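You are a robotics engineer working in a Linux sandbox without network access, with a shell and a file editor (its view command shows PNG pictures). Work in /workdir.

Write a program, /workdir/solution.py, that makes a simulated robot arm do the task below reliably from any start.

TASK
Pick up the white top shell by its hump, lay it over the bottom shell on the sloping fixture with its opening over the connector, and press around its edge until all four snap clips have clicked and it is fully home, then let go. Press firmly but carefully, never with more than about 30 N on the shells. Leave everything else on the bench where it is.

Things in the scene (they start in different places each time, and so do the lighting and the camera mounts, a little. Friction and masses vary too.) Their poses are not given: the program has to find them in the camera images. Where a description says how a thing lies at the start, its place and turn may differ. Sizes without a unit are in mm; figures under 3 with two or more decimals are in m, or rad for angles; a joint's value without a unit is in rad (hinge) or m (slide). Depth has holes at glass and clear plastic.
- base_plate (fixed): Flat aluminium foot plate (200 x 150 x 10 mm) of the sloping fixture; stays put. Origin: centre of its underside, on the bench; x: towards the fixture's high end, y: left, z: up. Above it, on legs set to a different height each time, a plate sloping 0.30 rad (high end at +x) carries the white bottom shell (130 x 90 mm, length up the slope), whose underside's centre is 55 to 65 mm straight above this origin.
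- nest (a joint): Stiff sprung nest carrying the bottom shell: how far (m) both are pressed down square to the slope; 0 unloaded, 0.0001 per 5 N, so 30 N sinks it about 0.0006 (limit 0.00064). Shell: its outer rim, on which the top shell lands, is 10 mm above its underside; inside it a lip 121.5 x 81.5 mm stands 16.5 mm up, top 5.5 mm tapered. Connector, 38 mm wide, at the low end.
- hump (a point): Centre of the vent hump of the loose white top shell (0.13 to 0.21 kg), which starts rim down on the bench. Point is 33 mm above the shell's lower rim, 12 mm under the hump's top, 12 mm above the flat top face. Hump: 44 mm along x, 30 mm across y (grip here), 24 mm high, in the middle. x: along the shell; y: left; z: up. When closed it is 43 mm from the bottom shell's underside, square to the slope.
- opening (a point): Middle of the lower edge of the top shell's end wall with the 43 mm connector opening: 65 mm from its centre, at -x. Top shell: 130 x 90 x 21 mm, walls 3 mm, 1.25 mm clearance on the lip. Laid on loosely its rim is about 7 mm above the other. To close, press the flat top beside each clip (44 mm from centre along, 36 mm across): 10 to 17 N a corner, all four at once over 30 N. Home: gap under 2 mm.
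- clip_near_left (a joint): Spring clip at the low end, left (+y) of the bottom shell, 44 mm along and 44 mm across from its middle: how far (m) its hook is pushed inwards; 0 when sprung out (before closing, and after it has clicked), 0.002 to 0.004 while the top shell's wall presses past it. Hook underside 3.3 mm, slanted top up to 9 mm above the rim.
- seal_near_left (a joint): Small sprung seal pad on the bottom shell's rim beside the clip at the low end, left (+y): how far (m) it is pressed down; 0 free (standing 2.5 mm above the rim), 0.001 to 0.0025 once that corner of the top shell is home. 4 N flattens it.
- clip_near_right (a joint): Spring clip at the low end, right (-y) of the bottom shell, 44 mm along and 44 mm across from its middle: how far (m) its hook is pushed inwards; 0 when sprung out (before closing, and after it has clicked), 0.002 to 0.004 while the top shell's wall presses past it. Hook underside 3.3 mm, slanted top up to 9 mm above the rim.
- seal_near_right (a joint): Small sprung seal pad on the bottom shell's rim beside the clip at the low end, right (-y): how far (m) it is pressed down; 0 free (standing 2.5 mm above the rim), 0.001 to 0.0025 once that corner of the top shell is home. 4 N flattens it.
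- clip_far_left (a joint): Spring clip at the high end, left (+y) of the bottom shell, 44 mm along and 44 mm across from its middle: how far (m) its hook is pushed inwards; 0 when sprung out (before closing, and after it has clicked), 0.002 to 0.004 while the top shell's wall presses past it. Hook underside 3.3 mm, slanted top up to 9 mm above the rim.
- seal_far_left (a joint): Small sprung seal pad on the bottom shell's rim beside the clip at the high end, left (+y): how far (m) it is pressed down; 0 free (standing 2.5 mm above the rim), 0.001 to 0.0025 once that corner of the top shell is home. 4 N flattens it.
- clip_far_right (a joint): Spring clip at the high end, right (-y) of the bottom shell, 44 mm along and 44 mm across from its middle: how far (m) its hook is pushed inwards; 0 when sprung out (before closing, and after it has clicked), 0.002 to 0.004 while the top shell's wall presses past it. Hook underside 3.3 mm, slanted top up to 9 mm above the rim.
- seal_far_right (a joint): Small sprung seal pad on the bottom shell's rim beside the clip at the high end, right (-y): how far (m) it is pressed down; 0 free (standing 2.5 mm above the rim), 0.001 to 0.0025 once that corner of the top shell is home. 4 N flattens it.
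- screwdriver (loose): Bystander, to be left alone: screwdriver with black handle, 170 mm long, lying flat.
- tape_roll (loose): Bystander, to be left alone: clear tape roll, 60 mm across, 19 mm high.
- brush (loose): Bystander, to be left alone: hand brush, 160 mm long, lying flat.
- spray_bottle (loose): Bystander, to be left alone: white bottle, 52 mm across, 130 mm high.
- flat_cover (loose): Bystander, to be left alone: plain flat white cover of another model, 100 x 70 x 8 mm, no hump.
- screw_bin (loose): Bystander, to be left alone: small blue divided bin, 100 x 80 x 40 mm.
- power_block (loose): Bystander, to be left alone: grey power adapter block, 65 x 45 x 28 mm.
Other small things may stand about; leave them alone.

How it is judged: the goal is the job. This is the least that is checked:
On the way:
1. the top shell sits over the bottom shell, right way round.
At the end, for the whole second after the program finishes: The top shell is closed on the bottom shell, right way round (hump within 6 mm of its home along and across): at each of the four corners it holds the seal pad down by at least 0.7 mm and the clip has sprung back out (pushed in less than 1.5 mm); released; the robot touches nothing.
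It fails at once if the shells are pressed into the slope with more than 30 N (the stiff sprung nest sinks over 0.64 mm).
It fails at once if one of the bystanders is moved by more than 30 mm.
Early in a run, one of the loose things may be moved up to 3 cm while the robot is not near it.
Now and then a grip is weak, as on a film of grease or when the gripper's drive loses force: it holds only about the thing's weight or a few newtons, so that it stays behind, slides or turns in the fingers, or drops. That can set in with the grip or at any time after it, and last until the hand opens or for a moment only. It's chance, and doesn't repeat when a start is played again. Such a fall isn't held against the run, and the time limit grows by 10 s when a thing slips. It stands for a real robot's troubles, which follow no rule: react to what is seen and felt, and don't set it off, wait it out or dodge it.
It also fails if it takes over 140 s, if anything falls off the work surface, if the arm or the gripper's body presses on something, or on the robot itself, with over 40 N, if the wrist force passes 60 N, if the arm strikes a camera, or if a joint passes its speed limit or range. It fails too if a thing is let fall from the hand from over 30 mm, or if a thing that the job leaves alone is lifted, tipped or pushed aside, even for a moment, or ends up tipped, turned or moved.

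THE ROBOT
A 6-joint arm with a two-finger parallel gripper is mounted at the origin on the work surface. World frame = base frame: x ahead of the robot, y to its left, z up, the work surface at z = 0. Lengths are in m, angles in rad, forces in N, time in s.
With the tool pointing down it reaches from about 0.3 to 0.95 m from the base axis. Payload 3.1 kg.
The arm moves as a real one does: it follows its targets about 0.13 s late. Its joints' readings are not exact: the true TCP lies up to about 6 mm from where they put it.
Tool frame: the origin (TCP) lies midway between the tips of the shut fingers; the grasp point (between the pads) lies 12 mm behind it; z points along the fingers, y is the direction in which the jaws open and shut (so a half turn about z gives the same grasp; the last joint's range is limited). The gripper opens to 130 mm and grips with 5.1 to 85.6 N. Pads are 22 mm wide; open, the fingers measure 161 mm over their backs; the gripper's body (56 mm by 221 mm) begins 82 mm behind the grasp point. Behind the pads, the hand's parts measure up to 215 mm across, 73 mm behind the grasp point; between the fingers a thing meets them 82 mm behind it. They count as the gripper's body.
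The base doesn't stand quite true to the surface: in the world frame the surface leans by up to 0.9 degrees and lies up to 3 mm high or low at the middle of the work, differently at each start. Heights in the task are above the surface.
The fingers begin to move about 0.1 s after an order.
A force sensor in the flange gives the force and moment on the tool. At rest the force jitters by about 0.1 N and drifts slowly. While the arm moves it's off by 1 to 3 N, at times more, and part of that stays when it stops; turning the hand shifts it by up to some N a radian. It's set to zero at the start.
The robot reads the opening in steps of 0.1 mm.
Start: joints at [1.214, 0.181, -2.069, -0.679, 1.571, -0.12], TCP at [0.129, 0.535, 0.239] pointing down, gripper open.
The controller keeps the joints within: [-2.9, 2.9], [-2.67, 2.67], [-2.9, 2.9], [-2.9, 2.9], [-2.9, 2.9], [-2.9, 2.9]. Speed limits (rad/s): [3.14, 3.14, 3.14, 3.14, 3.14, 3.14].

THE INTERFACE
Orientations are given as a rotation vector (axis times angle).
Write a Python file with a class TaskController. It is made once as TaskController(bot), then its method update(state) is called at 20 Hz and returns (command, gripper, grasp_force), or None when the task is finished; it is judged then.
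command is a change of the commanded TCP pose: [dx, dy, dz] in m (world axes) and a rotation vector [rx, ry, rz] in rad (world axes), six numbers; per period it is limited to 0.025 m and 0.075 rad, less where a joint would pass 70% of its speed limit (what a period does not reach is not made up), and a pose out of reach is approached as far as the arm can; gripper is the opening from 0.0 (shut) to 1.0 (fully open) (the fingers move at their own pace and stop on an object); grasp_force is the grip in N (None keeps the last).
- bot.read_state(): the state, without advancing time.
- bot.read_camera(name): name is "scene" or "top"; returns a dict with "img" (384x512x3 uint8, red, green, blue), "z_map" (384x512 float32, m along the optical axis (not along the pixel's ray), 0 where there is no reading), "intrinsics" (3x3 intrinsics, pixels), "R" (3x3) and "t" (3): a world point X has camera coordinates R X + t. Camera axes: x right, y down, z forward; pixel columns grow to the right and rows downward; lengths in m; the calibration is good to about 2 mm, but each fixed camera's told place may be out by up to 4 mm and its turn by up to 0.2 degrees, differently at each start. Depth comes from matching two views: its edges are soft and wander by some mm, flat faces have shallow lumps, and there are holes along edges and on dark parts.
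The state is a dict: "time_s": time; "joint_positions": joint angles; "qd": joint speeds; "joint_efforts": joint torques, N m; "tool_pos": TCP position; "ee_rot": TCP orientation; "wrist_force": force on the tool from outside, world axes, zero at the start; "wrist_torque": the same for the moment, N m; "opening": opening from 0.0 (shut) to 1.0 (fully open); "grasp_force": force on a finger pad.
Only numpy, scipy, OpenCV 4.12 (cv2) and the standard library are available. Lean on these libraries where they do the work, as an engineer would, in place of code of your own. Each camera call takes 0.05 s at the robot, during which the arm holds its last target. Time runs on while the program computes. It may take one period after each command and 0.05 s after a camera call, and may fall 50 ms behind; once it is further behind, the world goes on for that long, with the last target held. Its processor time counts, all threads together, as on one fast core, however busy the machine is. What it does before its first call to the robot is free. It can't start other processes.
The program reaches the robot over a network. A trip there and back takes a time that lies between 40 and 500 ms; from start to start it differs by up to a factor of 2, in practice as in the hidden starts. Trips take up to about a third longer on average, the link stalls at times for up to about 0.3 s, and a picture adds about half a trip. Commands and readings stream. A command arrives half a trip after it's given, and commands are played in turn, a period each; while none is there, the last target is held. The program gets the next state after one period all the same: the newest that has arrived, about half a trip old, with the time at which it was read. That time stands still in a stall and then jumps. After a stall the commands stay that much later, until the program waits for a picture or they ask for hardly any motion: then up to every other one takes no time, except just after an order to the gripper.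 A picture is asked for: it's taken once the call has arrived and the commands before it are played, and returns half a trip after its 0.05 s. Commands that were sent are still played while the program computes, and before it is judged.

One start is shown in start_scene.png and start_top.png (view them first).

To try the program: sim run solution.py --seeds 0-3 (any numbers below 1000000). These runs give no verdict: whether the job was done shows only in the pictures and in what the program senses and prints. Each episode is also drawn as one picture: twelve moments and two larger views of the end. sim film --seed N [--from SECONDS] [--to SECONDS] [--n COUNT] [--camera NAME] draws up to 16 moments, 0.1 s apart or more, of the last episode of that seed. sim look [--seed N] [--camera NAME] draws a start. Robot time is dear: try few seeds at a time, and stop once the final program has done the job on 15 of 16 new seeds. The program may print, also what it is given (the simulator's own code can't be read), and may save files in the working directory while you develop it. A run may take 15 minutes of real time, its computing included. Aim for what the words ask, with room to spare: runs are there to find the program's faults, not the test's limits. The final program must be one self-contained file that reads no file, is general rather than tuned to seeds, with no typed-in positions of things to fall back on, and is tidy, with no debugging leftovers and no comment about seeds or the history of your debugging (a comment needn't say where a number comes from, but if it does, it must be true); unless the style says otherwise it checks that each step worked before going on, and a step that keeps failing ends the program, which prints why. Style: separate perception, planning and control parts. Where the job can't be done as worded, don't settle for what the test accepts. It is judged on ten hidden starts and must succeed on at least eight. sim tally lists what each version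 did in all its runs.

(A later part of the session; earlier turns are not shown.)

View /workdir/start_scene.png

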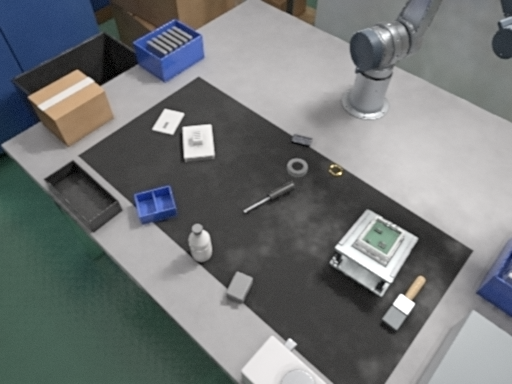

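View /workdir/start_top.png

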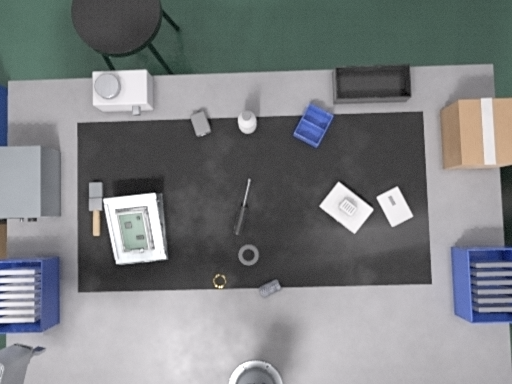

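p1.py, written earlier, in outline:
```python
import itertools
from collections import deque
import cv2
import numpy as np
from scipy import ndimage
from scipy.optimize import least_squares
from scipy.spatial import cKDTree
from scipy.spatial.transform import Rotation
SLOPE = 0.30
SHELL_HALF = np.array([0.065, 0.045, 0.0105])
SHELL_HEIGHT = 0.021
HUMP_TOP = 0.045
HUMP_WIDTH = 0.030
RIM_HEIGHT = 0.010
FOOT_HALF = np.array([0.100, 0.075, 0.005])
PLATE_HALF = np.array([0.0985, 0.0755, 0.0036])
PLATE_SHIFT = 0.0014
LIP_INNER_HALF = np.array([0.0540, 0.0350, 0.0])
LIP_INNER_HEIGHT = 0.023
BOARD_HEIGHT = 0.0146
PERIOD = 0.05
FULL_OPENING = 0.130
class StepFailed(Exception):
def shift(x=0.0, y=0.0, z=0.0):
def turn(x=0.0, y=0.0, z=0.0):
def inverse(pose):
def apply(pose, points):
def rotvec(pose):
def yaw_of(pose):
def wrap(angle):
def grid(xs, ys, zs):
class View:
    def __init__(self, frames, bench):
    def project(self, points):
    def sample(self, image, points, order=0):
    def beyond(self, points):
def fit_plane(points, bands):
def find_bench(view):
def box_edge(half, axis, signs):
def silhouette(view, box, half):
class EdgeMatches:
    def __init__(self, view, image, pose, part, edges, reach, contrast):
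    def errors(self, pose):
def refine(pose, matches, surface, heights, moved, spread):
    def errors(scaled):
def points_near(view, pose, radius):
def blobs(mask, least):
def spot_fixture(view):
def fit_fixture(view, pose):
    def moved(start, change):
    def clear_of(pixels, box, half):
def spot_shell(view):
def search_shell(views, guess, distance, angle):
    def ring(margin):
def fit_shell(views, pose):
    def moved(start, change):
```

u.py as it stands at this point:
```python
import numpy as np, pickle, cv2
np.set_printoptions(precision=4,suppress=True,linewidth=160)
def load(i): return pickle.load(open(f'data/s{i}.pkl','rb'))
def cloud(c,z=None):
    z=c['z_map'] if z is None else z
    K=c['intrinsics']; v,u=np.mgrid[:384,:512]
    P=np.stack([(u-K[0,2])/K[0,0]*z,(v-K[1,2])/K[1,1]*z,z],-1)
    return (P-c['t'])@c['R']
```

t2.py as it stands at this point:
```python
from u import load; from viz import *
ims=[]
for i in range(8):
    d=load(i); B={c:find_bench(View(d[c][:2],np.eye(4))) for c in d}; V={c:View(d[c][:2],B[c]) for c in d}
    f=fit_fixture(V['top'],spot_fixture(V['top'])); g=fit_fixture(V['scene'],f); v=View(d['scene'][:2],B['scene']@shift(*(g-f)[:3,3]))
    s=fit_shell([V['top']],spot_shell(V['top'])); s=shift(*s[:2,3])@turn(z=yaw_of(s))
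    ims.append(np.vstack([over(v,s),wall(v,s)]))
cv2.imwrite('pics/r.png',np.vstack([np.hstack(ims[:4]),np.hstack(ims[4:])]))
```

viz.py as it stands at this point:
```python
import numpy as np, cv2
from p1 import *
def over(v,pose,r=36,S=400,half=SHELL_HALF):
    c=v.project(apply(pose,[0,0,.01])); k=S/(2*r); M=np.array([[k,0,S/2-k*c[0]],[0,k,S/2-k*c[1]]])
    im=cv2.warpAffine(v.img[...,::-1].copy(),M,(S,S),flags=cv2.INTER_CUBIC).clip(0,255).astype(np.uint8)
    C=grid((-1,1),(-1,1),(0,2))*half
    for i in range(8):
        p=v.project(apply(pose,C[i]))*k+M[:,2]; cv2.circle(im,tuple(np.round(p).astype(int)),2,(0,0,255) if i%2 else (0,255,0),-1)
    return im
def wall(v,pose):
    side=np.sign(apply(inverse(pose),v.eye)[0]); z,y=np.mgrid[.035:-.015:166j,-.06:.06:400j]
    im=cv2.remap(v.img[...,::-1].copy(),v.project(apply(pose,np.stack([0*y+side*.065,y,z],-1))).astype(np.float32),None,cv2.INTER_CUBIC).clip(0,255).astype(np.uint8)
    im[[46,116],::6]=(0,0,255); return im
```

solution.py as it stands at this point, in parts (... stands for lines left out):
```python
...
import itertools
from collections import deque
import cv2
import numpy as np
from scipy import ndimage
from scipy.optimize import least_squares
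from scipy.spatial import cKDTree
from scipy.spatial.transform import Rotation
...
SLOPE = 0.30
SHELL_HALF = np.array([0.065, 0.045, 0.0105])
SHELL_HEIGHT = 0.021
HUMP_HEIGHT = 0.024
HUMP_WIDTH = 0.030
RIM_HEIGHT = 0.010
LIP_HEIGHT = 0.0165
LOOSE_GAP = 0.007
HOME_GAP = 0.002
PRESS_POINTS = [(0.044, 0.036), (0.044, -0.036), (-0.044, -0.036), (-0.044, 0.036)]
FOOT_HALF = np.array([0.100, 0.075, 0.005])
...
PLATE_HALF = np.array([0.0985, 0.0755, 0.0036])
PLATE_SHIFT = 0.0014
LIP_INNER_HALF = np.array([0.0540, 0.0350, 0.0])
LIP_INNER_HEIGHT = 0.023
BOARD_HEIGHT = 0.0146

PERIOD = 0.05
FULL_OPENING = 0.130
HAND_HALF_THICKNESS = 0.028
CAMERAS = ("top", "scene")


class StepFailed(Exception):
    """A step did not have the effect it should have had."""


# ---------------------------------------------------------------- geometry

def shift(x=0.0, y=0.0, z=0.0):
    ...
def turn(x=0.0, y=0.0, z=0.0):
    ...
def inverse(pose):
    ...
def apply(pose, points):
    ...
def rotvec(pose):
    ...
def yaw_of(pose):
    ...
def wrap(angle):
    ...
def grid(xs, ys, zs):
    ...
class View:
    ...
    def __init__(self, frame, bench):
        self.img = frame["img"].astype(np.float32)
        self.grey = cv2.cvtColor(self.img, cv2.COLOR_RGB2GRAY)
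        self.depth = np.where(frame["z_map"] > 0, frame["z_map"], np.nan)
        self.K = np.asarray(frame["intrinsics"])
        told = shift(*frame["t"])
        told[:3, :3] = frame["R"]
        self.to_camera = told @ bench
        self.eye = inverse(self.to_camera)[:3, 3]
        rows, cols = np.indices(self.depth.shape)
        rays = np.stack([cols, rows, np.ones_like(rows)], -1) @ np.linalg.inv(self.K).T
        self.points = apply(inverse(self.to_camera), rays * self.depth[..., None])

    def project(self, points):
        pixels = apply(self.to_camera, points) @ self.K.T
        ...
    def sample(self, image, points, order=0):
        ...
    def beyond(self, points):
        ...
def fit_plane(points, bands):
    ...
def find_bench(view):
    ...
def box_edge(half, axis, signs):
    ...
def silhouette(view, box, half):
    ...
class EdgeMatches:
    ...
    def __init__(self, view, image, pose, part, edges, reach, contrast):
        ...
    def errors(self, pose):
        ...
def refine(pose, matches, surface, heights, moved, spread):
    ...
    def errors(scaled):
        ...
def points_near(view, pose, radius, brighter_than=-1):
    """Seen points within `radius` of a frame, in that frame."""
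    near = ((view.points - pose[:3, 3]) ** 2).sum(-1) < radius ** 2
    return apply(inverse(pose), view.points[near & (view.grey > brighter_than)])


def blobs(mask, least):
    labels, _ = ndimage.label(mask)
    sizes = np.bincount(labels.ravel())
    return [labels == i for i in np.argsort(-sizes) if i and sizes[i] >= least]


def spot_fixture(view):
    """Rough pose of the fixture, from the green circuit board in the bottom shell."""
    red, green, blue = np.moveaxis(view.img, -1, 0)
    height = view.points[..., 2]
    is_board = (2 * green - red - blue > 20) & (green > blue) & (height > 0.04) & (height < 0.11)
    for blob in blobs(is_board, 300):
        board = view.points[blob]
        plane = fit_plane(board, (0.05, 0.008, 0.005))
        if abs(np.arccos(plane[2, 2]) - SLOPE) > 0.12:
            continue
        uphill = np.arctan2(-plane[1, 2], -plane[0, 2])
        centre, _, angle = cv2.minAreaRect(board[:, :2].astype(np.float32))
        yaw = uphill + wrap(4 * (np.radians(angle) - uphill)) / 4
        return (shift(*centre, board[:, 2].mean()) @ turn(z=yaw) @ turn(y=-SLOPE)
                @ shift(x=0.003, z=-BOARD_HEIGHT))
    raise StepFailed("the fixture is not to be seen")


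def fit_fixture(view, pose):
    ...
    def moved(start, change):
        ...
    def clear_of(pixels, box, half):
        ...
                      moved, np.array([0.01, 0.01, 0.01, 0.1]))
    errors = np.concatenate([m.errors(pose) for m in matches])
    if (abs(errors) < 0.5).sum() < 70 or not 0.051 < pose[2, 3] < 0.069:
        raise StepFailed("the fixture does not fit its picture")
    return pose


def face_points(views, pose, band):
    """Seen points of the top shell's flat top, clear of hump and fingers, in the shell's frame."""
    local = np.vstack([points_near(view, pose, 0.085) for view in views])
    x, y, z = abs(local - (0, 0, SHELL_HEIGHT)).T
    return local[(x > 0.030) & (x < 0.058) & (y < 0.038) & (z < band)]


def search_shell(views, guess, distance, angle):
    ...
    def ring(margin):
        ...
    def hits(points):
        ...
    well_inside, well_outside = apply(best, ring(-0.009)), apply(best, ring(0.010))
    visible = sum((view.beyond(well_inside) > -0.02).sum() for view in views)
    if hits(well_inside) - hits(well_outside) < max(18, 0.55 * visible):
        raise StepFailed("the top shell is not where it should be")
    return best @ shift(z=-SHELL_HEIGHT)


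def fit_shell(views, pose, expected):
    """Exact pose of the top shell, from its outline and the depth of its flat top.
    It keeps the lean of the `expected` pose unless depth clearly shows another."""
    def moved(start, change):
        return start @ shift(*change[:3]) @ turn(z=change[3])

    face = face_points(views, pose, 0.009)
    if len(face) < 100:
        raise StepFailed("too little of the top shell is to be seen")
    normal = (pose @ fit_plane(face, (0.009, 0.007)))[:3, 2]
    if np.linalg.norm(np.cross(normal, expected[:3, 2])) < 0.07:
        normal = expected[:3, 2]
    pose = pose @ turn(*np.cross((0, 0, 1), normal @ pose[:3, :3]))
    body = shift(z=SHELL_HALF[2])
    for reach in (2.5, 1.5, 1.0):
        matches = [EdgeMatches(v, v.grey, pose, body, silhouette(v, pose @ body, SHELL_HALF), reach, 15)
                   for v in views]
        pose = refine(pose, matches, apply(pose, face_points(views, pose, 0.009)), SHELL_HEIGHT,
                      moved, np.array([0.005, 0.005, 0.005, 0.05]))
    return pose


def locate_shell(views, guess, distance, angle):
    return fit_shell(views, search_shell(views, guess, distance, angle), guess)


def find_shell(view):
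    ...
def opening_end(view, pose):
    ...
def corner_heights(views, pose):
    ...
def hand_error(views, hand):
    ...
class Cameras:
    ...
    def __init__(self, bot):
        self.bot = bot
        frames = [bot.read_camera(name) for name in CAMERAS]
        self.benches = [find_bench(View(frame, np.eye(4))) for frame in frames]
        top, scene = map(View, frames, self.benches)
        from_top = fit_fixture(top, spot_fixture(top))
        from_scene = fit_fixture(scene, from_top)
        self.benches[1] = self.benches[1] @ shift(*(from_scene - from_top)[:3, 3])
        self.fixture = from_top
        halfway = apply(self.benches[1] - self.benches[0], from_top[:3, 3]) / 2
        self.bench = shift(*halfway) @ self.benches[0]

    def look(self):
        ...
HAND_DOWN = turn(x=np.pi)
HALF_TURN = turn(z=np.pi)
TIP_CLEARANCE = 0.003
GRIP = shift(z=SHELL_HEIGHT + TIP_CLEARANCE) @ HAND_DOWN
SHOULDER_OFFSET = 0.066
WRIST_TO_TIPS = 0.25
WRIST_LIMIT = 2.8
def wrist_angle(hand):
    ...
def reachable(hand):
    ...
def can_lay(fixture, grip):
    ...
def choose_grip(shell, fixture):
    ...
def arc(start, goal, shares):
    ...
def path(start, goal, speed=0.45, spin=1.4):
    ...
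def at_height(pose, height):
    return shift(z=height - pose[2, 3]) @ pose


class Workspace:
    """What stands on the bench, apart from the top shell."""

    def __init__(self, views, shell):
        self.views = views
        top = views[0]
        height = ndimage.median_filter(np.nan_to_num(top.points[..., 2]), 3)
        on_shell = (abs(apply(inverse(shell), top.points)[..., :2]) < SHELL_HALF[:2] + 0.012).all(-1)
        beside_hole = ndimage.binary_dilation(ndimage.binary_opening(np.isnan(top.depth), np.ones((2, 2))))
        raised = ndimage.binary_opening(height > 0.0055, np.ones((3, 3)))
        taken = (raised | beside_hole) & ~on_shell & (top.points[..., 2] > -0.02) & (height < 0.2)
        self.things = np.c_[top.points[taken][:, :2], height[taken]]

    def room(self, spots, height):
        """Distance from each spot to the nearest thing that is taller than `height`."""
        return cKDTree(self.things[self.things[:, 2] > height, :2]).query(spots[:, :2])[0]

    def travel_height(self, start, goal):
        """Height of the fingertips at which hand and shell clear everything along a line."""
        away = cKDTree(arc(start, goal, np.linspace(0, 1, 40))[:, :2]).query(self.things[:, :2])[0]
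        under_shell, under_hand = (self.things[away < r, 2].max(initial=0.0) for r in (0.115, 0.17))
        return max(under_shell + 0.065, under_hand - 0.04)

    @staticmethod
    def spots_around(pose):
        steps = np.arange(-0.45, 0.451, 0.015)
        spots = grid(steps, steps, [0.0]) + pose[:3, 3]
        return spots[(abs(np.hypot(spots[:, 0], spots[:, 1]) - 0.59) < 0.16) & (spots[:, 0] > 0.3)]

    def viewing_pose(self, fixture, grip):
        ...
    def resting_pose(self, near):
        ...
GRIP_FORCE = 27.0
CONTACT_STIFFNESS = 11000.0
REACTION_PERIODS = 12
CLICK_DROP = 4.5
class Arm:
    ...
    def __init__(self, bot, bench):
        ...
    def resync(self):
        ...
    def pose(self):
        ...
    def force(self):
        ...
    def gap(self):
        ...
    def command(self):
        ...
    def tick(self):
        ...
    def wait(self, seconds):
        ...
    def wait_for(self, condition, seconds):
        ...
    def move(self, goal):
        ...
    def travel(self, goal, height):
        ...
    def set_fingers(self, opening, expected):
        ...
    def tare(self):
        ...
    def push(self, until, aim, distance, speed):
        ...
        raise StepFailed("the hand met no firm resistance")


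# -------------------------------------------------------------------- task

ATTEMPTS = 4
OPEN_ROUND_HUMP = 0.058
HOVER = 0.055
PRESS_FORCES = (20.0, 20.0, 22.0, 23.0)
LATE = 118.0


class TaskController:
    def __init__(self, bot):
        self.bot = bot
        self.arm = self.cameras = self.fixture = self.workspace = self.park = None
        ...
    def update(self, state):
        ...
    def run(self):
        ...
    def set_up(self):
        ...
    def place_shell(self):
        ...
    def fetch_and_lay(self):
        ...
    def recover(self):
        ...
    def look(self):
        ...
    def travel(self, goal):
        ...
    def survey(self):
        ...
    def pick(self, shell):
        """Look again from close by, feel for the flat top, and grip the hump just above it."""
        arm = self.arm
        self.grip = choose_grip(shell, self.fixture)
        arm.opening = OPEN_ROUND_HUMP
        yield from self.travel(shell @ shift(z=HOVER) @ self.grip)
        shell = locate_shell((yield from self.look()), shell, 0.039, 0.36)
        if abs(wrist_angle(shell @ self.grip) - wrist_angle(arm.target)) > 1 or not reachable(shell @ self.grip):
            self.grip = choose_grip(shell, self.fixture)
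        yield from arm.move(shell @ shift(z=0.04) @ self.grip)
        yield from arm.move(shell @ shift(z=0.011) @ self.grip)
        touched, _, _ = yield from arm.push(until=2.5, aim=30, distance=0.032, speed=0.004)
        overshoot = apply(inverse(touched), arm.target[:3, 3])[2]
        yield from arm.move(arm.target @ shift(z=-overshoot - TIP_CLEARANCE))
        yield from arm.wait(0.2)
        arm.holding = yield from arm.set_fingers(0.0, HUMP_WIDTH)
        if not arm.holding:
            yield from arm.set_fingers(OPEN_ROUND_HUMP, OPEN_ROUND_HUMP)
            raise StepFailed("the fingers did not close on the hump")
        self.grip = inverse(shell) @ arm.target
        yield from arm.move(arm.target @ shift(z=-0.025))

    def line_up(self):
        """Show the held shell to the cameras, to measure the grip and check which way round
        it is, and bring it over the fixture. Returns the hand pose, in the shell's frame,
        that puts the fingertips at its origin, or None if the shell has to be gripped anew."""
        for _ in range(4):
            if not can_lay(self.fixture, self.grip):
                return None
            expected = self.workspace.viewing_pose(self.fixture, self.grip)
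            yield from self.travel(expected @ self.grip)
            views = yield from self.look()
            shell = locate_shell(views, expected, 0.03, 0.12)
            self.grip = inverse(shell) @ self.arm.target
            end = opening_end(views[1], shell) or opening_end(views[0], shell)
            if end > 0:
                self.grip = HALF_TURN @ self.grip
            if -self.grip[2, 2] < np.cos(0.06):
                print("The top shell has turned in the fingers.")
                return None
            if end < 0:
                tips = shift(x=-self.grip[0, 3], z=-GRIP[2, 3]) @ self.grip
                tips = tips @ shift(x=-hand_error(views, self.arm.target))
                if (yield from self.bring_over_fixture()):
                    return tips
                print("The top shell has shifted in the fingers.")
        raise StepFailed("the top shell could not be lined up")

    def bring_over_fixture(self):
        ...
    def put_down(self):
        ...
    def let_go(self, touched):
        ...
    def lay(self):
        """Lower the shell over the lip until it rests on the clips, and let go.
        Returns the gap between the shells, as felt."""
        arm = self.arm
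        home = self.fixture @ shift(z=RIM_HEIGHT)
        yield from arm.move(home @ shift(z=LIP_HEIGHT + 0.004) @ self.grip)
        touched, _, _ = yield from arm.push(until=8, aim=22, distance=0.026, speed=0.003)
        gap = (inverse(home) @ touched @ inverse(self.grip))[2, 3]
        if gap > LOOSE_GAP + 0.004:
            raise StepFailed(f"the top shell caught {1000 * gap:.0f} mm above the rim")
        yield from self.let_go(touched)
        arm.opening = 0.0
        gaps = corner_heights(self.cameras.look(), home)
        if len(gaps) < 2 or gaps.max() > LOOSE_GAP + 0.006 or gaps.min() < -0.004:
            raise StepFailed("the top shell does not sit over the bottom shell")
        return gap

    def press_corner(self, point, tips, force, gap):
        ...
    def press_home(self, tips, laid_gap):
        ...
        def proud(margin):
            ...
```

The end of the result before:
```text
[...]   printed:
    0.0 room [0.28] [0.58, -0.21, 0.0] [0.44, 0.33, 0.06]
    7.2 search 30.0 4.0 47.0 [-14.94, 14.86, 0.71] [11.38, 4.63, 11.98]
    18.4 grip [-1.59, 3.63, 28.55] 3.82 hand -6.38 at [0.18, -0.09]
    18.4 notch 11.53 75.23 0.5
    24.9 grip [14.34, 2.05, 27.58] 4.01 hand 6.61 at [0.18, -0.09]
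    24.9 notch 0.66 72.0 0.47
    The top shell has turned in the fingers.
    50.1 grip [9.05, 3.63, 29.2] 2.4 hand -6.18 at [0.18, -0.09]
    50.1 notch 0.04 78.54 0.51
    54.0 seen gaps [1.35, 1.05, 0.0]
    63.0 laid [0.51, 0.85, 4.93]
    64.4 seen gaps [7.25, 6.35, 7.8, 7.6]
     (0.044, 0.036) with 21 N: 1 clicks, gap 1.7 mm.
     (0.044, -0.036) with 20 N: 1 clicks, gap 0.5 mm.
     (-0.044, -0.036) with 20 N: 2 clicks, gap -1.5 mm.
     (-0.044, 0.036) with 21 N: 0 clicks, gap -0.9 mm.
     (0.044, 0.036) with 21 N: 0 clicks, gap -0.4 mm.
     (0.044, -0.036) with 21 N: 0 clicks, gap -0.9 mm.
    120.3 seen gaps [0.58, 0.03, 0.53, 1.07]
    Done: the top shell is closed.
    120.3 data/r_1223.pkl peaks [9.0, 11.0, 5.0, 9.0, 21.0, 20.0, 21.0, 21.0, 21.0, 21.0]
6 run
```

```bash
cd /workdir; sed -i 's/from p1 import/from solution import/' viz.py; cat > t6.py <<'E'
from u import *; from viz import *
class B:
    def __init__(s,p): s.p=list(p)
    def read_camera(s,n): return s.p.pop(0)
def ld(n): return pickle.load(open(f'data/r_{n}.pkl','rb'))
if __name__=='__main__':
  P=ld(43061)[1]; a=[P[0]['img'],P[1]['img']]; v=View(P[0],find_bench(View(P[0],np.eye(4))))
  r,g,b=np.moveaxis(v.img,-1,0); h=v.points[...,2]
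  for t in (20,14,10,6): print(t,[(int(x.sum()),v.img[x].mean(0).round()) for x in blobs((2*g-r-b>t)&(h>.04)&(h<.11),80)])
  P=ld(2952)[1]; a+=[P[2]['img'],P[4]['img'],P[5]['img']]
  P=ld(1223)[1]; a+=[P[9]['img']]
  cv2.imwrite('pics/r.png',np.vstack([np.hstack(a[:3]),np.hstack(a[3:])])[...,::-1])
  import glob
  for fn in glob.glob('data/r_*.pkl'):
    _,P,A=pickle.load(open(fn,'rb'))
    if len(A)<5: continue
    c=Cameras(B(P))
    for k in range(1,len(A)):
      n=A[k][2]
      if n>A[k-1][2] and (abs(A[k][0]['opening']*130-30)<3 or n==6):
        V=list(map(View,P[n-2:n],c.benches)); st=A[k][0]; H=A[k-1][1]; e=H@inverse(GRIP)
        if n==6: e=at_height(e,0)
        try: s=search_shell(V,e,.039,.12)
        except StepFailed: print(fn,n,'fail'); continue
        f=face_points(V,s,.009); print(fn,n,len(f),(f[:,0]>0).sum(),(rotvec(inverse(e)@s)*100).round(1),(rotvec(inverse(e)@s@fit_plane(f,(.009,.007)))*100).round(1))
E
OMP_NUM_THREADS=1 python3 t6.py
```

View /workdir/pics/r.png

```text
20 []
14 [(399, array([204., 216., 211.], dtype=float32))]
10 [(666, array([202., 213., 208.], dtype=float32))]
6 [(820, array([198., 208., 204.], dtype=float32))]
data/r_12754.pkl 6 454 135 [-0.5 -1.7  6. ] [-3.2 -1.1  6. ]
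data/r_12754.pkl 8 525 450 [-0.5 -0.5 -6. ] [ 1.3 -0.6 -6. ]
data/r_12754.pkl 10 602 503 [-0.3  0.3 -6. ] [ 0.5  0.7 -6. ]
data/r_34026.pkl 6 471 166 [-0.   0.9 -0. ] [ 3.  -1.2 -0. ]
data/r_34026.pkl 8 639 531 [ 0.4  2.7 -0. ] [0.3 2.6 0. ]
data/r_2952.pkl 6 554 281 [6.7 1.5 0. ] [0.4 0.2 0. ]
data/r_2952.pkl 8 447 401 [ 4.9  2.1 -6. ] [ 2.8  0.2 -6. ]
data/r_2952.pkl 10 557 483 [ 0.   0.2 -6. ] [-0.9  1.1 -6. ]
data/r_1223.pkl 6 429 179 [11.4  4.6 12. ] [ 0.8  1.4 12.1]
data/r_1223.pkl 8 658 535 [-1.5 -0.6 -6. ] [-2.7  0.3 -6. ]
data/r_1223.pkl 10 598 56 [ 2.9 -6.2 -0. ] [ 2.1 -5.7 -0. ]
data/r_1223.pkl 14 604 512 [-1.1  3.1 -6. ] [-0.8  2.5 -6. ]
data/r_1223.pkl 16 593 529 [-0.4  1.2  0. ] [-0.6  0.8  0. ]
data/r_13650.pkl 6 574 276 [-3.7 -0.5  0. ] [-0.9 -1.3  0. ]
data/r_13650.pkl 8 462 396 [ 2.7  1.5 -0. ] [ 2.   0.7 -0. ]
data/r_13650.pkl 10 573 471 [ 1.2  1.6 -6. ] [-0.2  1.8 -6. ]
data/r_45930.pkl 6 559 172 [ 2.6  0.9 -0. ] [-1.   1.2  0. ]
data/r_45930.pkl 8 556 498 [ 0.  -0.4  0. ] [1.5 1.2 0. ]
data/r_45930.pkl 10 589 546 [-1.3  0.6 -6. ] [-2.   2.6 -6. ]
data/r_33872.pkl 6 541 407 [-3.5  5.7 12. ] [-0.9  4.6 11.9]
data/r_33872.pkl 8 559 477 [-0.3  2.1 -0. ] [-1.1  2.1  0. ]
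data/r_33872.pkl 10 618 539 [-2.5  3.9  0. ] [-3.5  5.3  0. ]
data/r_10287.pkl 6 594 477 [ 2.9  1.  -0. ] [-1.5  2.4  0. ]
data/r_10287.pkl 8 487 432 [-0.5  2.1 -0. ] [-2.7  3.8  0. ]
data/r_10287.pkl 10 478 428 [1.3 7.1 0. ] [ 1.3  6.2 -0. ]
data/r_16794.pkl 6 644 307 [-0.5  0.4  6. ] [-0.3 -0.4  6. ]
data/r_16794.pkl 8 523 443 [-0.7 -1.6 -6. ] [-0.4 -1.  -6. ]
data/r_16794.pkl 10 563 482 [-1.9  1.   0. ] [-2.2  0.6  0. ]
```

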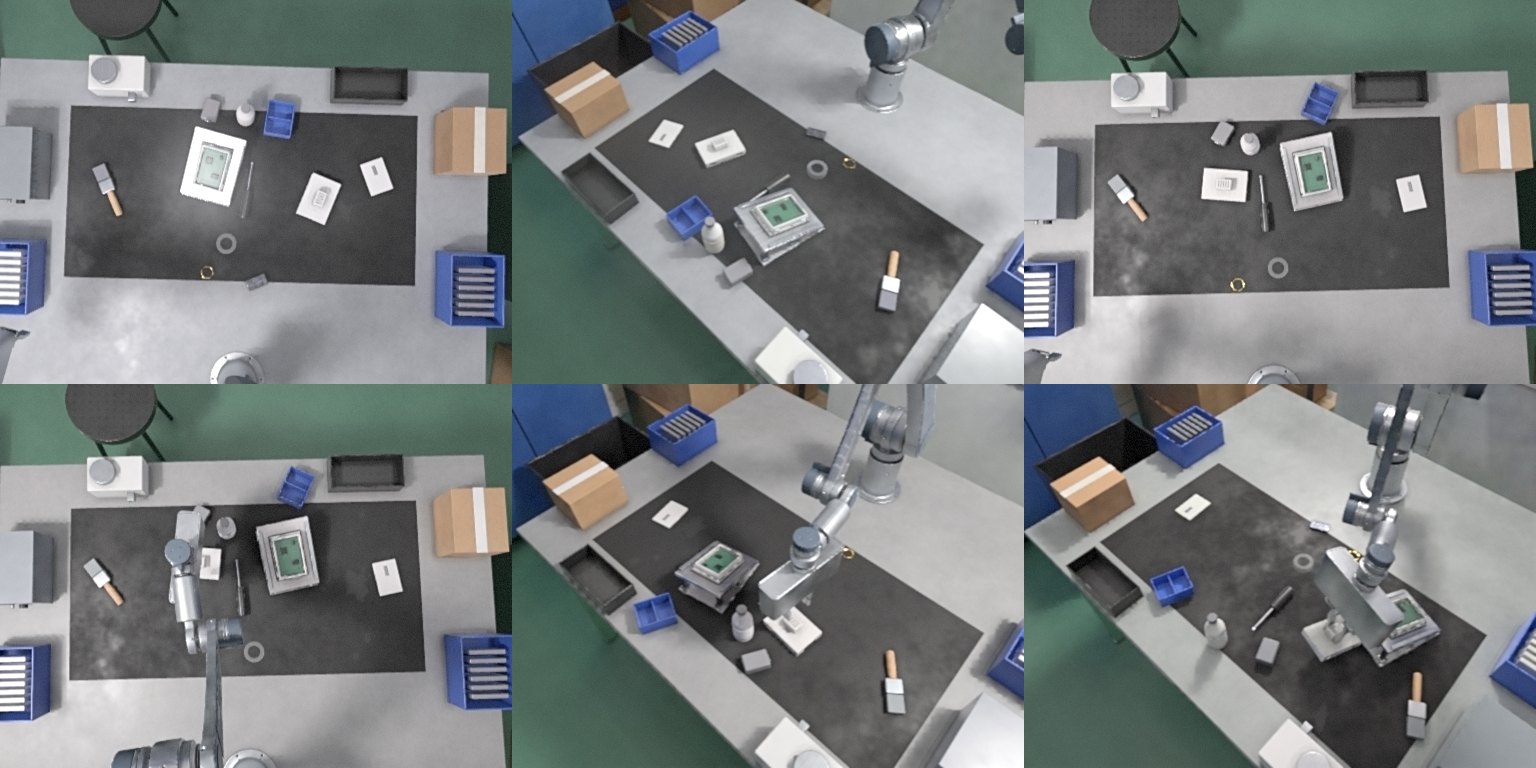

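```bash
cd /workdir; python3 - <<'E'
s=open('solution.py').read()
def rep(a,b):
    global s
    assert s.count(a)==1,a; s=s.replace(a,b)
rep('''def spot_fixture(view):
    """Rough pose of the fixture, from the green circuit board in the bottom shell."""
    red, green, blue = np.moveaxis(view.img, -1, 0)
    height = view.points[..., 2]
    is_board = (2 * green - red - blue > 20) &''','''def spot_fixture(view, greenness):
    """Rough poses the fixture may have, from the green circuit board in the bottom shell."""
    red, green, blue = np.moveaxis(cv2.blur(view.img, (3, 3)), -1, 0)
    height = view.points[..., 2]
    is_board = (2 * green - red - blue > greenness) &''')
rep('''        return (shift(*centre, board[:, 2].mean()) @ turn(z=yaw) @ turn(y=-SLOPE)
                @ shift(x=0.003, z=-BOARD_HEIGHT))
    raise StepFailed("the fixture is not to be seen")
''','''        yield (shift(*centre, board[:, 2].mean()) @ turn(z=yaw) @ turn(y=-SLOPE)
               @ shift(x=0.003, z=-BOARD_HEIGHT))
''')
rep('def face_points','''def find_fixture(views):
    """The fixture's pose in each view. Glare may wash out the board's colour in either."""
    for greenness, view in itertools.product((20, 12, 7), views):
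        for rough in spot_fixture(view, greenness):
            try:
                first = fit_fixture(view, rough)
                poses = [fit_fixture(other, first) for other in views]
            except StepFailed:
                continue
            if abs(wrap(yaw_of(poses[0]) - yaw_of(poses[1]))) < 0.04:
                return poses
    raise StepFailed("the fixture is not to be seen")


def face_points''')
rep('''        top, scene = map(View, frames, self.benches)
        from_top = fit_fixture(top, spot_fixture(top))
        from_scene = fit_fixture(scene, from_top)
''','''        from_top, from_scene = find_fixture(list(map(View, frames, self.benches)))
''')
rep('''        self.points = apply(inverse(self.to_camera), rays * self.depth[..., None])
''','''        self.points = apply(inverse(self.to_camera), rays * self.depth[..., None])
        jumps = cv2.morphologyEx(cv2.medianBlur(frame["z_map"], 3), cv2.MORPH_GRADIENT, np.ones((5, 5)))
        self.off_edges = jumps < 0.04
''')
rep('near & (view.grey','near & view.off_edges & (view.grey')
rep('''`radius` of a frame, in that frame."""''','''`radius` of a frame and clear of jumps in depth, in that frame."""''')
rep('(x < 0.058) & (y < 0.038)','(x < 0.056) & (y < 0.036)')
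rep('expected[:3, 2])) < 0.07','expected[:3, 2])) < LEAN_NOISE')
rep('np.cos(0.06)','np.cos(LEAN_NOISE)')
rep('CAMERAS = (','LEAN_NOISE = 0.10\nCAMERAS = (')
rep('HAND_HALF_THICKNESS = 0.028\n','HAND_HALF_THICKNESS = 0.028\nHAND_HALF_WIDTH = 0.1105\nFINGER_LENGTH = 0.085\n')
rep('''    @staticmethod
    def spots_around''','''    def blocks(self, hand):
        """Whether something stands where the body of the hand would be."""
        x, y, z = apply(inverse(hand), self.things).T
        return ((abs(x) < HAND_HALF_THICKNESS) & (abs(y) < HAND_HALF_WIDTH) & (z < -FINGER_LENGTH)).sum() > 3

    @staticmethod
    def spots_around''')
rep('''        yield from arm.move(shell @ shift(z=0.04) @ self.grip)
''','''        if self.workspace.blocks(shell @ self.grip):
            raise StepFailed("something tall stands too close to the top shell")
        yield from arm.move(shell @ shift(z=0.04) @ self.grip)
''')
open('solution.py','w').write(s)
E
cat > t7.py <<'E'
from t6 import *; import glob
for fn in sorted(glob.glob('data/r_*.pkl')):
    _,P,A=pickle.load(open(fn,'rb')); c=Cameras(B(P)); V=c.look(); s=find_shell(V[0]); W=Workspace(V,s)
    print(fn,c.fixture[:3,3],np.array([yaw_of(x) for x in find_fixture(V)]),W.blocks(s@GRIP),W.viewing_pose(c.fixture,GRIP)[:2,3])
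    for k in range(1,len(A)):
      n=A[k][2]
      if n>A[k-1][2] and (abs(A[k][0]['opening']*130-30)<3):
        V=list(map(View,P[n-2:n],c.benches)); H=A[k-1][1]; e=H@inverse(GRIP); s=locate_shell(V,e,.03,.12); f=face_points(V,s,.009)
        ys=[]
        for v in V:
            face=np.sign(apply(inverse(H),v.eye)[0])*.028; L=points_near(v,H@shift(x=face,z=-.14),.1); L=L[(abs(L)<(.018,.09,.025)).all(1)]
            if len(L)>300: ys.append(np.polyfit(L[:,1],L[:,0],1)[0]*100)
        print('   ',n,len(f),'tilt',(rotvec(fit_plane(f,(.009,.007)))*100).round(1)[:2],'shell yaw',(rotvec(inverse(e)@s)*100).round(1)[2],'hand yaw',np.round(ys,1),round(hand_error(V,H)*1e3,1),(corner_heights(V,s)*1e3).round(1))
    if len(A)>5: print('    end',(corner_heights(list(map(View,P[-2:],c.benches)),c.fixture@shift(z=.01))*1e3).round(1))
E
OMP_NUM_THREADS=1 python3 t7.py
```

```text
data/r_10287.pkl [ 0.5238 -0.3042  0.0597] [0.0576 0.0706] False [ 0.4788 -0.1242]
    8 379 tilt [-2.8  2.3] shell yaw -1.2 hand yaw [-0.5 -1.8] -2.1 [0.3 1.2]
    10 382 tilt [0.7 6.7] shell yaw -1.3 hand yaw [-0.6 -1.2] -2.0 [-0.7 -1.1]
    end [1.3 0.3 0.5 1.7]
data/r_1223.pkl [0.4437 0.329  0.0609] [-0.3283 -0.3284] False [0.6237 0.239 ]
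    8 520 tilt [-2.6 -0.5] shell yaw -3.7 hand yaw [-1.2] -5.8 [0.6 1.3 0.1]
    10 487 tilt [ 2.7 -5.1] shell yaw -2.4 hand yaw [-1.2] 6.1 [0.4 1.2]
    14 487 tilt [-0.6  2. ] shell yaw -2.3 hand yaw [-1.1] -5.9 [1.1 1.3]
    16 473 tilt [ 1.1 -1.7] shell yaw 0.2 hand yaw [ 0.5 -0.2] -6.3 [-0.2 -0.7]
    end [0.7 0.2 0.5 0.8]
data/r_12754.pkl [0.5643 0.1743 0.0601] [-0.2997 -0.2903] False [0.4293 0.3393]
    8 433 tilt [ 2.  -1.9] shell yaw -0.1 hand yaw [-0.6 -1.1] -3.9 [1.5 0.7]
    10 494 tilt [ 1.8 -0.8] shell yaw -1.8 hand yaw [0.8] -3.1 [0.9 0.1 0.3]
    end [-0.7 -0.2 -0.4  0.2]
data/r_13650.pkl [ 0.606  -0.253   0.0577] [-0.1502 -0.1521] False [ 0.411 -0.208]
    8 364 tilt [2.1 0.5] shell yaw -1.6 hand yaw [-0.3  0.4] -2.7 [1.2 0.3]
    10 443 tilt [0.8 0.9] shell yaw -0.6 hand yaw [-0.6] -2.2 [ 0.3 -0.2  0.9]
    end [-0.1 -0.1  1.3 -0.5]
data/r_16794.pkl [ 0.5457 -0.0852  0.0578] [-0.193  -0.1894] False [ 0.5307 -0.2802]
    8 423 tilt [ 0.4 -2.2] shell yaw -3.1 hand yaw [-1.4] -4.4 [ 1.7  1.6 -0.3]
    10 472 tilt [-2.3  0.2] shell yaw -2.8 hand yaw [-0.7] -5.0 [0.  0.9 0.1]
    end [-0.6 -0.1 -0.1  0.2]
data/r_2952.pkl [ 0.6468 -0.1256  0.0555] [0.1921 0.197 ] False [ 0.4518 -0.1706]
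    8 363 tilt [3.9 1.7] shell yaw -2.5 hand yaw [ 1.  -0.7] -2.2 [ 1.2 -0.3]
    10 456 tilt [ 0.9 -0.9] shell yaw -2.3 hand yaw [-0.6] -1.4 [-0.7 -1.7 -2.8]
    end [ 0.5 -0.2  1. ]
data/r_33872.pkl [0.5415 0.2023 0.0629] [-0.0841 -0.0878] False [ 0.5865 -0.0677]
    8 431 tilt [-0.4  1.3] shell yaw -1.0 hand yaw [-0.] -0.4 [0.4 0.4]
    10 497 tilt [-3.3  3.1] shell yaw -0.1 hand yaw [ 1.3 -0.3] -1.7 [-0.6  0.5]
    end [ 0.2  0.5 -0.   0.8]
data/r_34026.pkl [0.4357 0.2394 0.0566] [-0.2876 -0.2859] False [0.6607 0.2694]
    8 510 tilt [0.8 0.9] shell yaw -0.2 hand yaw [-0.3] -2.8 [1.5 0.6]
    end [ 0.5 -0.2  0.1  0.2]
data/r_43061.pkl [0.6304 0.0884 0.0588] [-0.2502 -0.2457] False [ 0.4204 -0.0916]
data/r_45930.pkl [0.5496 0.2721 0.0571] [0.1981 0.2015] False [0.6096 0.0921]
    8 454 tilt [ 3.  -0.8] shell yaw 2.6 hand yaw [-1.5] 0.4 [1.1 0. ]
    10 477 tilt [-1.3 -1.6] shell yaw 0.2 hand yaw [-0.2] 0.1 [-0.3  0.6]
    end [ 1.  -1.   0.8  0.6]
```

```bash
cd /workdir; python3 - <<'E'
s=open('solution.py').read()
def rep(a,b):
    global s
    assert s.count(a)==1,a; s=s.replace(a,b)
rep('def fit_shell(views, pose, expected):','def fit_shell(views, pose, expected, yaw_spread):')
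rep('np.array([0.005, 0.005, 0.005, 0.05])','np.array([0.005, 0.005, 0.005, yaw_spread])')
rep('''    return fit_shell(views, search_shell(views, guess, distance, angle), guess)''','''    """Pose of the top shell, known to be within a distance and an angle of a guess."""
    return fit_shell(views, search_shell(views, guess, distance, angle), guess, min(angle, 0.05))''')
rep('expected, 0.03, 0.12)','expected, 0.03, YAW_PLAY_IN_GRIP)')
rep('HOVER = 0.055\n','HOVER = 0.055\nYAW_PLAY_IN_GRIP = 0.002\n')
open('solution.py','w').write(s)
E
OMP_NUM_THREADS=1 python3 t7.py | grep -o 'shell yaw [-0-9.]*' | tr -d 'a-z\n'; echo; python3 mk.py; sim run dev.py --seeds 10,12-17 2>&1| grep -v drawn | sed -z 's/\n    Pressed at ([^)]*) with/ |/g'
```

```text
  -1.2  -1.3  -3.7  -2.4  -2.3  0.2  -0.1  -1.8  -1.6  -0.6  -3.1  -2.8  -2.5  -2.3  -1.0  -0.1  -0.2  2.6  0.2
seed 10: ran (88.58 s, 0.57 s of it while the program computed)
  peaks (forces smoothed over 0.04 s; joint_speed as a share of its limit): {'wrist_N': 25.74, 'joint_speed': 0.5}
  printed:
    0.0 room [0.29] [0.55, -0.23, -0.0] [0.63, 0.09, 0.06]
    18.2 grip [-0.75, -0.82, 29.23] 1.15 hand -2.12 at [-0.21, -0.18]
    18.2 notch 1.09 89.66 0.54
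    22.3 seen gaps [-0.32, 1.03, -0.79]
    31.0 laid [0.47, 0.48, 6.68]
    32.5 seen gaps [6.66, 7.1] | 21 N: 1 clicks, gap 4.4 mm. | 20 N: 1 clicks, gap 3.7 mm. | 21 N: 2 clicks, gap 1.5 mm. | 21 N: 0 clicks, gap 1.7 mm. | 21 N: 0 clicks, gap 2.5 mm. | 21 N: 0 clicks, gap 2.3 mm.
    85.7 seen gaps [1.52, 1.47, 0.32, 2.31]
    Done: the top shell is closed.
    85.7 data/r_43061.pkl peaks [6.0, 11.0, 21.0, 20.0, 21.0, 21.0, 21.0, 21.0]
seed 12: ran (91.22 s, 0.62 s of it while the program computed)
  peaks (forces smoothed over 0.04 s; joint_speed as a share of its limit): {'wrist_N': 26.04, 'joint_speed': 0.28}
  printed:
    0.0 room [0.28] [0.6, 0.28, -0.0] [0.56, -0.22, 0.06]
    0.0 notch -0.54 67.77 0.33
    20.0 grip [-2.64, -1.36, 29.97] 0.97 hand -3.49 at [-0.15, -0.15]
    20.0 notch 0.57 125.82 0.46
    24.1 seen gaps [0.52, 0.84]
    33.8 laid [0.69, 0.92, 4.24]
    35.4 seen gaps [6.52, 6.04] | 21 N: 1 clicks, gap 1.6 mm. | 21 N: 1 clicks, gap 1.4 mm. | 20 N: 1 clicks, gap -0.6 mm. | 21 N: 0 clicks, gap -0.8 mm. | 21 N: 0 clicks, gap -0.1 mm. | 21 N: 0 clicks, gap 0.1 mm.
    88.1 seen gaps [-0.15, -0.62, 1.34]
    Done: the top shell is closed.
    88.1 data/r_26240.pkl peaks [7.0, 11.0, 21.0, 21.0, 20.0, 21.0, 21.0, 21.0]
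seed 13: ran (87.68 s, 0.54 s of it while the program computed)
  peaks (forces smoothed over 0.04 s; joint_speed as a share of its limit): {'wrist_N': 25.98, 'joint_speed': 0.29}
  printed:
    0.0 room [0.31] [0.5, 0.27, -0.0] [0.59, -0.15, 0.06]
    0.0 notch 0.94 92.07 0.32
    18.3 grip [1.98, -0.73, 26.97] 2.24 hand -4.34 at [-0.15, -0.15]
    18.3 notch -0.68 117.01 0.52
    22.2 seen gaps [-0.46, 0.49]
    32.0 laid [0.16, 0.27, 3.82]
    33.4 seen gaps [5.75, 7.0] | 21 N: 1 clicks, gap 2.9 mm. | 21 N: 1 clicks, gap 2.4 mm. | 21 N: 2 clicks, gap 0.5 mm. | 21 N: 0 clicks, gap 0.5 mm. | 21 N: 0 clicks, gap 1.0 mm. | 21 N: 0 clicks, gap 1.0 mm.
    84.9 seen gaps [0.14, 0.61, 1.27]
    Done: the top shell is closed.
    84.9 data/r_7304.pkl peaks [8.0, 10.0, 21.0, 21.0, 21.0, 21.0, 21.0, 21.0]
seed 14: ran (89.25 s, 0.56 s of it while the program computed)
  peaks (forces smoothed over 0.04 s; joint_speed as a share of its limit): {'wrist_N': 25.77, 'joint_speed': 0.33}
  printed:
    0.0 room [0.29] [0.53, 0.24, -0.0] [0.62, -0.08, 0.06]
    17.7 grip [5.01, -2.52, 28.35] 0.68 hand -5.25 at [-0.19, -0.04]
    17.7 notch -0.6 149.52 0.75
    21.8 seen gaps [-0.58, -0.87]
    30.6 laid [0.47, -0.48, 7.02]
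    32.2 seen gaps [7.25, 7.44] | 21 N: 1 clicks, gap 4.2 mm. | 21 N: 1 clicks, gap 4.0 mm. | 21 N: 2 clicks, gap 2.2 mm. | 21 N: 0 clicks, gap 1.8 mm. | 21 N: 0 clicks, gap 2.5 mm. | 22 N: 0 clicks, gap 2.8 mm.
    86.1 seen gaps [-0.5, 0.51, 0.75]
    Done: the top shell is closed.
    86.1 data/r_35087.pkl peaks [7.0, 11.0, 21.0, 21.0, 21.0, 21.0, 21.0, 22.0]
seed 15: ran (91.17 s, 0.55 s of it while the program computed)
  peaks (forces smoothed over 0.04 s; joint_speed as a share of its limit): {'wrist_N': 25.45, 'joint_speed': 0.31}
  printed:
    0.0 room [0.33] [0.45, -0.18, -0.0] [0.59, 0.2, 0.06]
    19.0 grip [-3.27, 1.14, 29.15] 0.78 hand -2.97 at [-0.18, 0.11]
    19.0 notch 0.03 159.85 0.67
    22.7 seen gaps [-0.95, -0.53, 2.93]
    32.0 laid [0.01, 0.69, 3.83]
    33.4 seen gaps [6.37, 6.61] | 20 N: 1 clicks, gap 0.8 mm. | 21 N: 1 clicks, gap -0.0 mm. | 21 N: 2 clicks, gap -2.3 mm. | 21 N: 0 clicks, gap -1.9 mm. | 21 N: 0 clicks, gap -1.1 mm. | 21 N: 0 clicks, gap -1.5 mm.
    88.6 seen gaps [-0.05, 0.67, 0.69, -0.8]
    Done: the top shell is closed.
    88.6 data/r_8720.pkl peaks [9.0, 9.0, 20.0, 21.0, 21.0, 21.0, 21.0, 21.0]
seed 16: ran (83.54 s, 0.62 s of it while the program computed)
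  peaks (forces smoothed over 0.04 s; joint_speed as a share of its limit): {'wrist_N': 24.87, 'joint_speed': 0.37}
  printed:
    0.0 room [0.28] [0.44, 0.31, 0.0] [0.46, -0.14, 0.06]
    0.0 notch 0.85 54.35 0.48
    14.8 grip [1.77, 0.75, 31.25] 0.43 hand -4.97 at [0.0, 0.29]
    14.8 notch 0.49 107.17 0.67
    18.7 seen gaps [3.29, 1.58]
    27.4 laid [0.41, -0.17, 4.7]
    28.7 seen gaps [7.72, 6.13] | 22 N: 1 clicks, gap 2.3 mm. | 21 N: 1 clicks, gap 1.7 mm. | 21 N: 2 clicks, gap -0.4 mm. | 20 N: 0 clicks, gap -0.4 mm. | 21 N: 0 clicks, gap 0.5 mm. | 21 N: 0 clicks, gap 0.3 mm.
    80.8 seen gaps [0.49, -0.13, 0.76, 0.49]
    Done: the top shell is closed.
    80.8 data/r_7592.pkl peaks [8.0, 12.0, 22.0, 21.0, 21.0, 20.0, 21.0, 21.0]
seed 17: ran (88.49 s, 0.53 s of it while the program computed)
  peaks (forces smoothed over 0.04 s; joint_speed as a share of its limit): {'wrist_N': 26.37, 'joint_speed': 0.49}
  printed:
    0.0 room [0.34] [0.45, -0.26, 0.0] [0.6, 0.23, 0.06]
    0.0 notch 1.36 83.65 0.62
    15.4 grip [6.11, -2.65, 35.72] 0.93 hand -3.15 at [0.02, -0.31]
    15.4 notch 0.38 77.7 0.53
    19.3 seen gaps [-0.88, -0.55]
    27.5 laid [0.05, 0.58, 5.94]
    28.9 seen gaps [6.06, 6.18] | 21 N: 1 clicks, gap -3.6 mm. | 21 N: 1 clicks, gap -4.1 mm. | 21 N: 3 clicks, gap -6.4 mm. | 21 N: 0 clicks, gap -6.2 mm. | 22 N: 0 clicks, gap -5.4 mm. | 20 N: 0 clicks, gap -5.5 mm.
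    86.0 seen gaps [-0.28, 0.23, 0.75, -0.82]
    Done: the top shell is closed.
    86.0 data/r_6230.pkl peaks [7.0, 10.0, 21.0, 21.0, 21.0, 21.0, 22.0, 20.0]
7 run
```

```bash
cd /workdir; python3 - <<'E'
from t6 import *
U,P,A=ld(6230); print(U[0][-8:].round(1))
t=U[0][-1,0]
for st,tg,n,g in A[::3]:
    if t<st['time_s']<t+3.2: print(round(st['time_s'],2),round(st['tool_pos'][2]*1e3,1),st['wrist_force'].round(1),round(st['opening']*130,1),round(st['grasp_force'],1))
s=open('dev.py').read()
a=s.replace("        yield from arm.move(arm.target @ shift(z=-0.025))\n","""        if T[0]<20:
            arm.opening=.05; yield from arm.wait(.6); yield from arm.move(arm.target @ shift(z=-0.03)); arm.opening=0
        yield from arm.move(arm.target @ shift(z=-0.025))
""");assert a!=s; open('dev_miss.py','w').write(a)
a=s.replace("        yield from arm.move(home @ shift(z=LIP_HEIGHT + 0.004) @ self.grip)\n","""        if T[0]<35:
            yield from arm.move(home @ shift(.012,.012,LIP_HEIGHT + 0.003) @ turn(z=.2) @ self.grip); arm.opening=.05; yield from arm.wait(.8); yield from arm.move(arm.target @ shift(z=-0.04)); arm.opening=0; yield from arm.wait(2)
        yield from arm.move(home @ shift(z=LIP_HEIGHT + 0.004) @ self.grip)
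""");assert a!=s; open('dev_askew.py','w').write(a)
E
f(){ grep -v 'printed' | sed -z 's/\n    Pressed at ([^)]*) with/ |/g'; }; sim run dev_miss.py --seeds 18 | f; sim run dev_askew.py --seeds 19 | f
```

```text
[[11.5 -0.3 -0.1  0.2 -0.   0.   8.2  0.  -0.   6.3  0. ]
 [11.5 -0.  -0.   0.2 -0.   0.   8.4  0.  -0.   6.5  0. ]
 [11.6 -0.1 -0.   0.1 -0.   0.   8.6  0.  -0.   6.7  0. ]
 [11.6 -0.5 -1.1 -1.6 -0.   0.   8.8  0.   0.   6.9  0.9]
 [11.7 -0.3 -2.1 -3.2 -0.   0.   8.9  0.1  0.1  7.   1.8]
 [11.7 -0.8 -2.5 -4.4 -0.   0.   9.   0.1  0.1  7.   2.3]
 [11.8 -0.6 -3.2 -6.4 -0.   0.   9.   0.1  0.3  7.1  3.2]
 [11.8 -0.5 -3.3 -7.4 -0.   0.   9.1  0.1  0.5  7.1  3.8]]
11.88 22.9 [-1.3  1.9  9.1] 58.0 4.2
12.03 22.8 [-2.5  2.8 12.2] 58.0 5.7
12.18 22.8 [-3.4  3.3 13.9] 58.0 6.6
12.33 22.9 [ 2.1 -0.4  5.4] 58.0 2.3
12.46 23.6 [ 1.6 -0.   0.3] 58.0 0.0
12.63 24.8 [ 1.8 -0.3  0.3] 58.0 0.0
12.78 25.3 [ 3.7 -1.8  0.8] 39.6 0.0
12.89 25.5 [ 1.9 -0.5 -0.9] 29.8 27.0
13.05 25.5 [ 1.8 -0.3 -1.2] 29.8 27.0
13.23 25.5 [ 1.6 -0.5 -1.7] 29.8 26.9
13.39 26.2 [ 1.5 -0.3 -2.4] 29.8 26.9
13.53 33.5 [ 1.3  0.2 -1.9] 29.8 26.9
13.68 45.2 [ 1.5 -0.3 -0.9] 29.8 26.9
13.83 52.2 [ 1.1 -0.1 -2.2] 29.9 11.2
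13.99 62.3 [ 1.7  0.4 -2. ] 29.8 27.0
14.12 68.9 [ 1.6 -0.1 -1.4] 29.8 27.0
14.28 70.7 [-0.2 -1.8 -1.7] 29.8 27.0
14.43 73.6 [ 0.  -0.9 -1.7] 29.8 27.0
14.55 76.0 [ 0.6 -1.3 -1.8] 29.8 27.0
14.72 79.9 [ 0.8 -0.7 -0.8] 29.8 27.0
14.79 82.4 [ 2.  -1.9 -1.5] 29.8 27.0
15.03 87.4 [ 2.7 -2.8 -1.3] 29.8 27.0
seed 18: ran (109.75 s, 1.17 s of it while the program computed)
  peaks (forces smoothed over 0.04 s; joint_speed as a share of its limit): {'wrist_N': 25.68, 'joint_speed': 0.42}
    0.0 room [0.33] [0.4, 0.22, -0.0] [0.53, -0.12, 0.06]
    Attempt failed: the top shell slipped out of the fingers.
    18.5 room [0.34] [0.41, 0.25, -0.0] [0.53, -0.12, 0.06]
    34.7 grip [5.12, -3.7, 31.06] 1.18 hand -3.17 at [0.14, -0.16]
    34.7 notch 13.63 116.4 0.56
    41.0 grip [4.55, -3.02, 31.83] 1.83 hand 2.73 at [0.14, -0.16]
    41.0 notch 0.66 110.33 0.57
    44.6 seen gaps [3.64, 2.93]
    53.7 laid [0.53, -0.08, 3.81]
    55.1 seen gaps [6.86, 6.69] | 22 N: 1 clicks, gap 0.5 mm. | 20 N: 1 clicks, gap 0.3 mm. | 21 N: 3 clicks, gap -1.8 mm. | 20 N: 0 clicks, gap -2.2 mm. | 21 N: 0 clicks, gap -1.4 mm. | 20 N: 0 clicks, gap -1.1 mm.
    107.2 seen gaps [-0.74, 0.38, 0.27, -0.29]
    Done: the top shell is closed.
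    107.2 data/r_15430.pkl peaks [8.0, 8.0, 10.0, 22.0, 21.0, 21.0, 20.0, 21.0, 20.0]
seed 18 drawn, picture: /workdir/pics/film_35_18.png
1 run
seed 19: ran (112.18 s, 0.8 s of it while the program computed)
  peaks (forces smoothed over 0.04 s; joint_speed as a share of its limit): {'wrist_N': 26.2, 'joint_speed': 0.45}
    0.0 room [0.33] [0.44, 0.26, -0.0] [0.6, -0.2, 0.06]
    0.0 notch 10.51 72.15 0.44
    41.2 grip [3.38, -2.23, 34.18] 1.23 hand -4.82 at [0.05, 0.27]
    41.2 notch 0.03 118.26 0.47
    44.9 seen gaps [1.36, 1.39, 2.03]
    53.5 laid [0.65, 0.28, 5.31]
    54.9 seen gaps [8.21, 6.48, 8.23] | 21 N: 1 clicks, gap -2.0 mm. | 20 N: 1 clicks, gap -2.6 mm. | 21 N: 2 clicks, gap -4.6 mm. | 21 N: 0 clicks, gap -4.7 mm. | 20 N: 0 clicks, gap -3.9 mm. | 20 N: 0 clicks, gap -3.8 mm.
    109.6 seen gaps [0.54, -0.05, -0.36]
    Done: the top shell is closed.
    109.6 data/r_26780.pkl peaks [8.0, 8.0, 8.0, 11.0, 21.0, 20.0, 21.0, 21.0, 20.0, 20.0]
seed 19 drawn, picture: /workdir/pics/film_36_19.png
1 run
```

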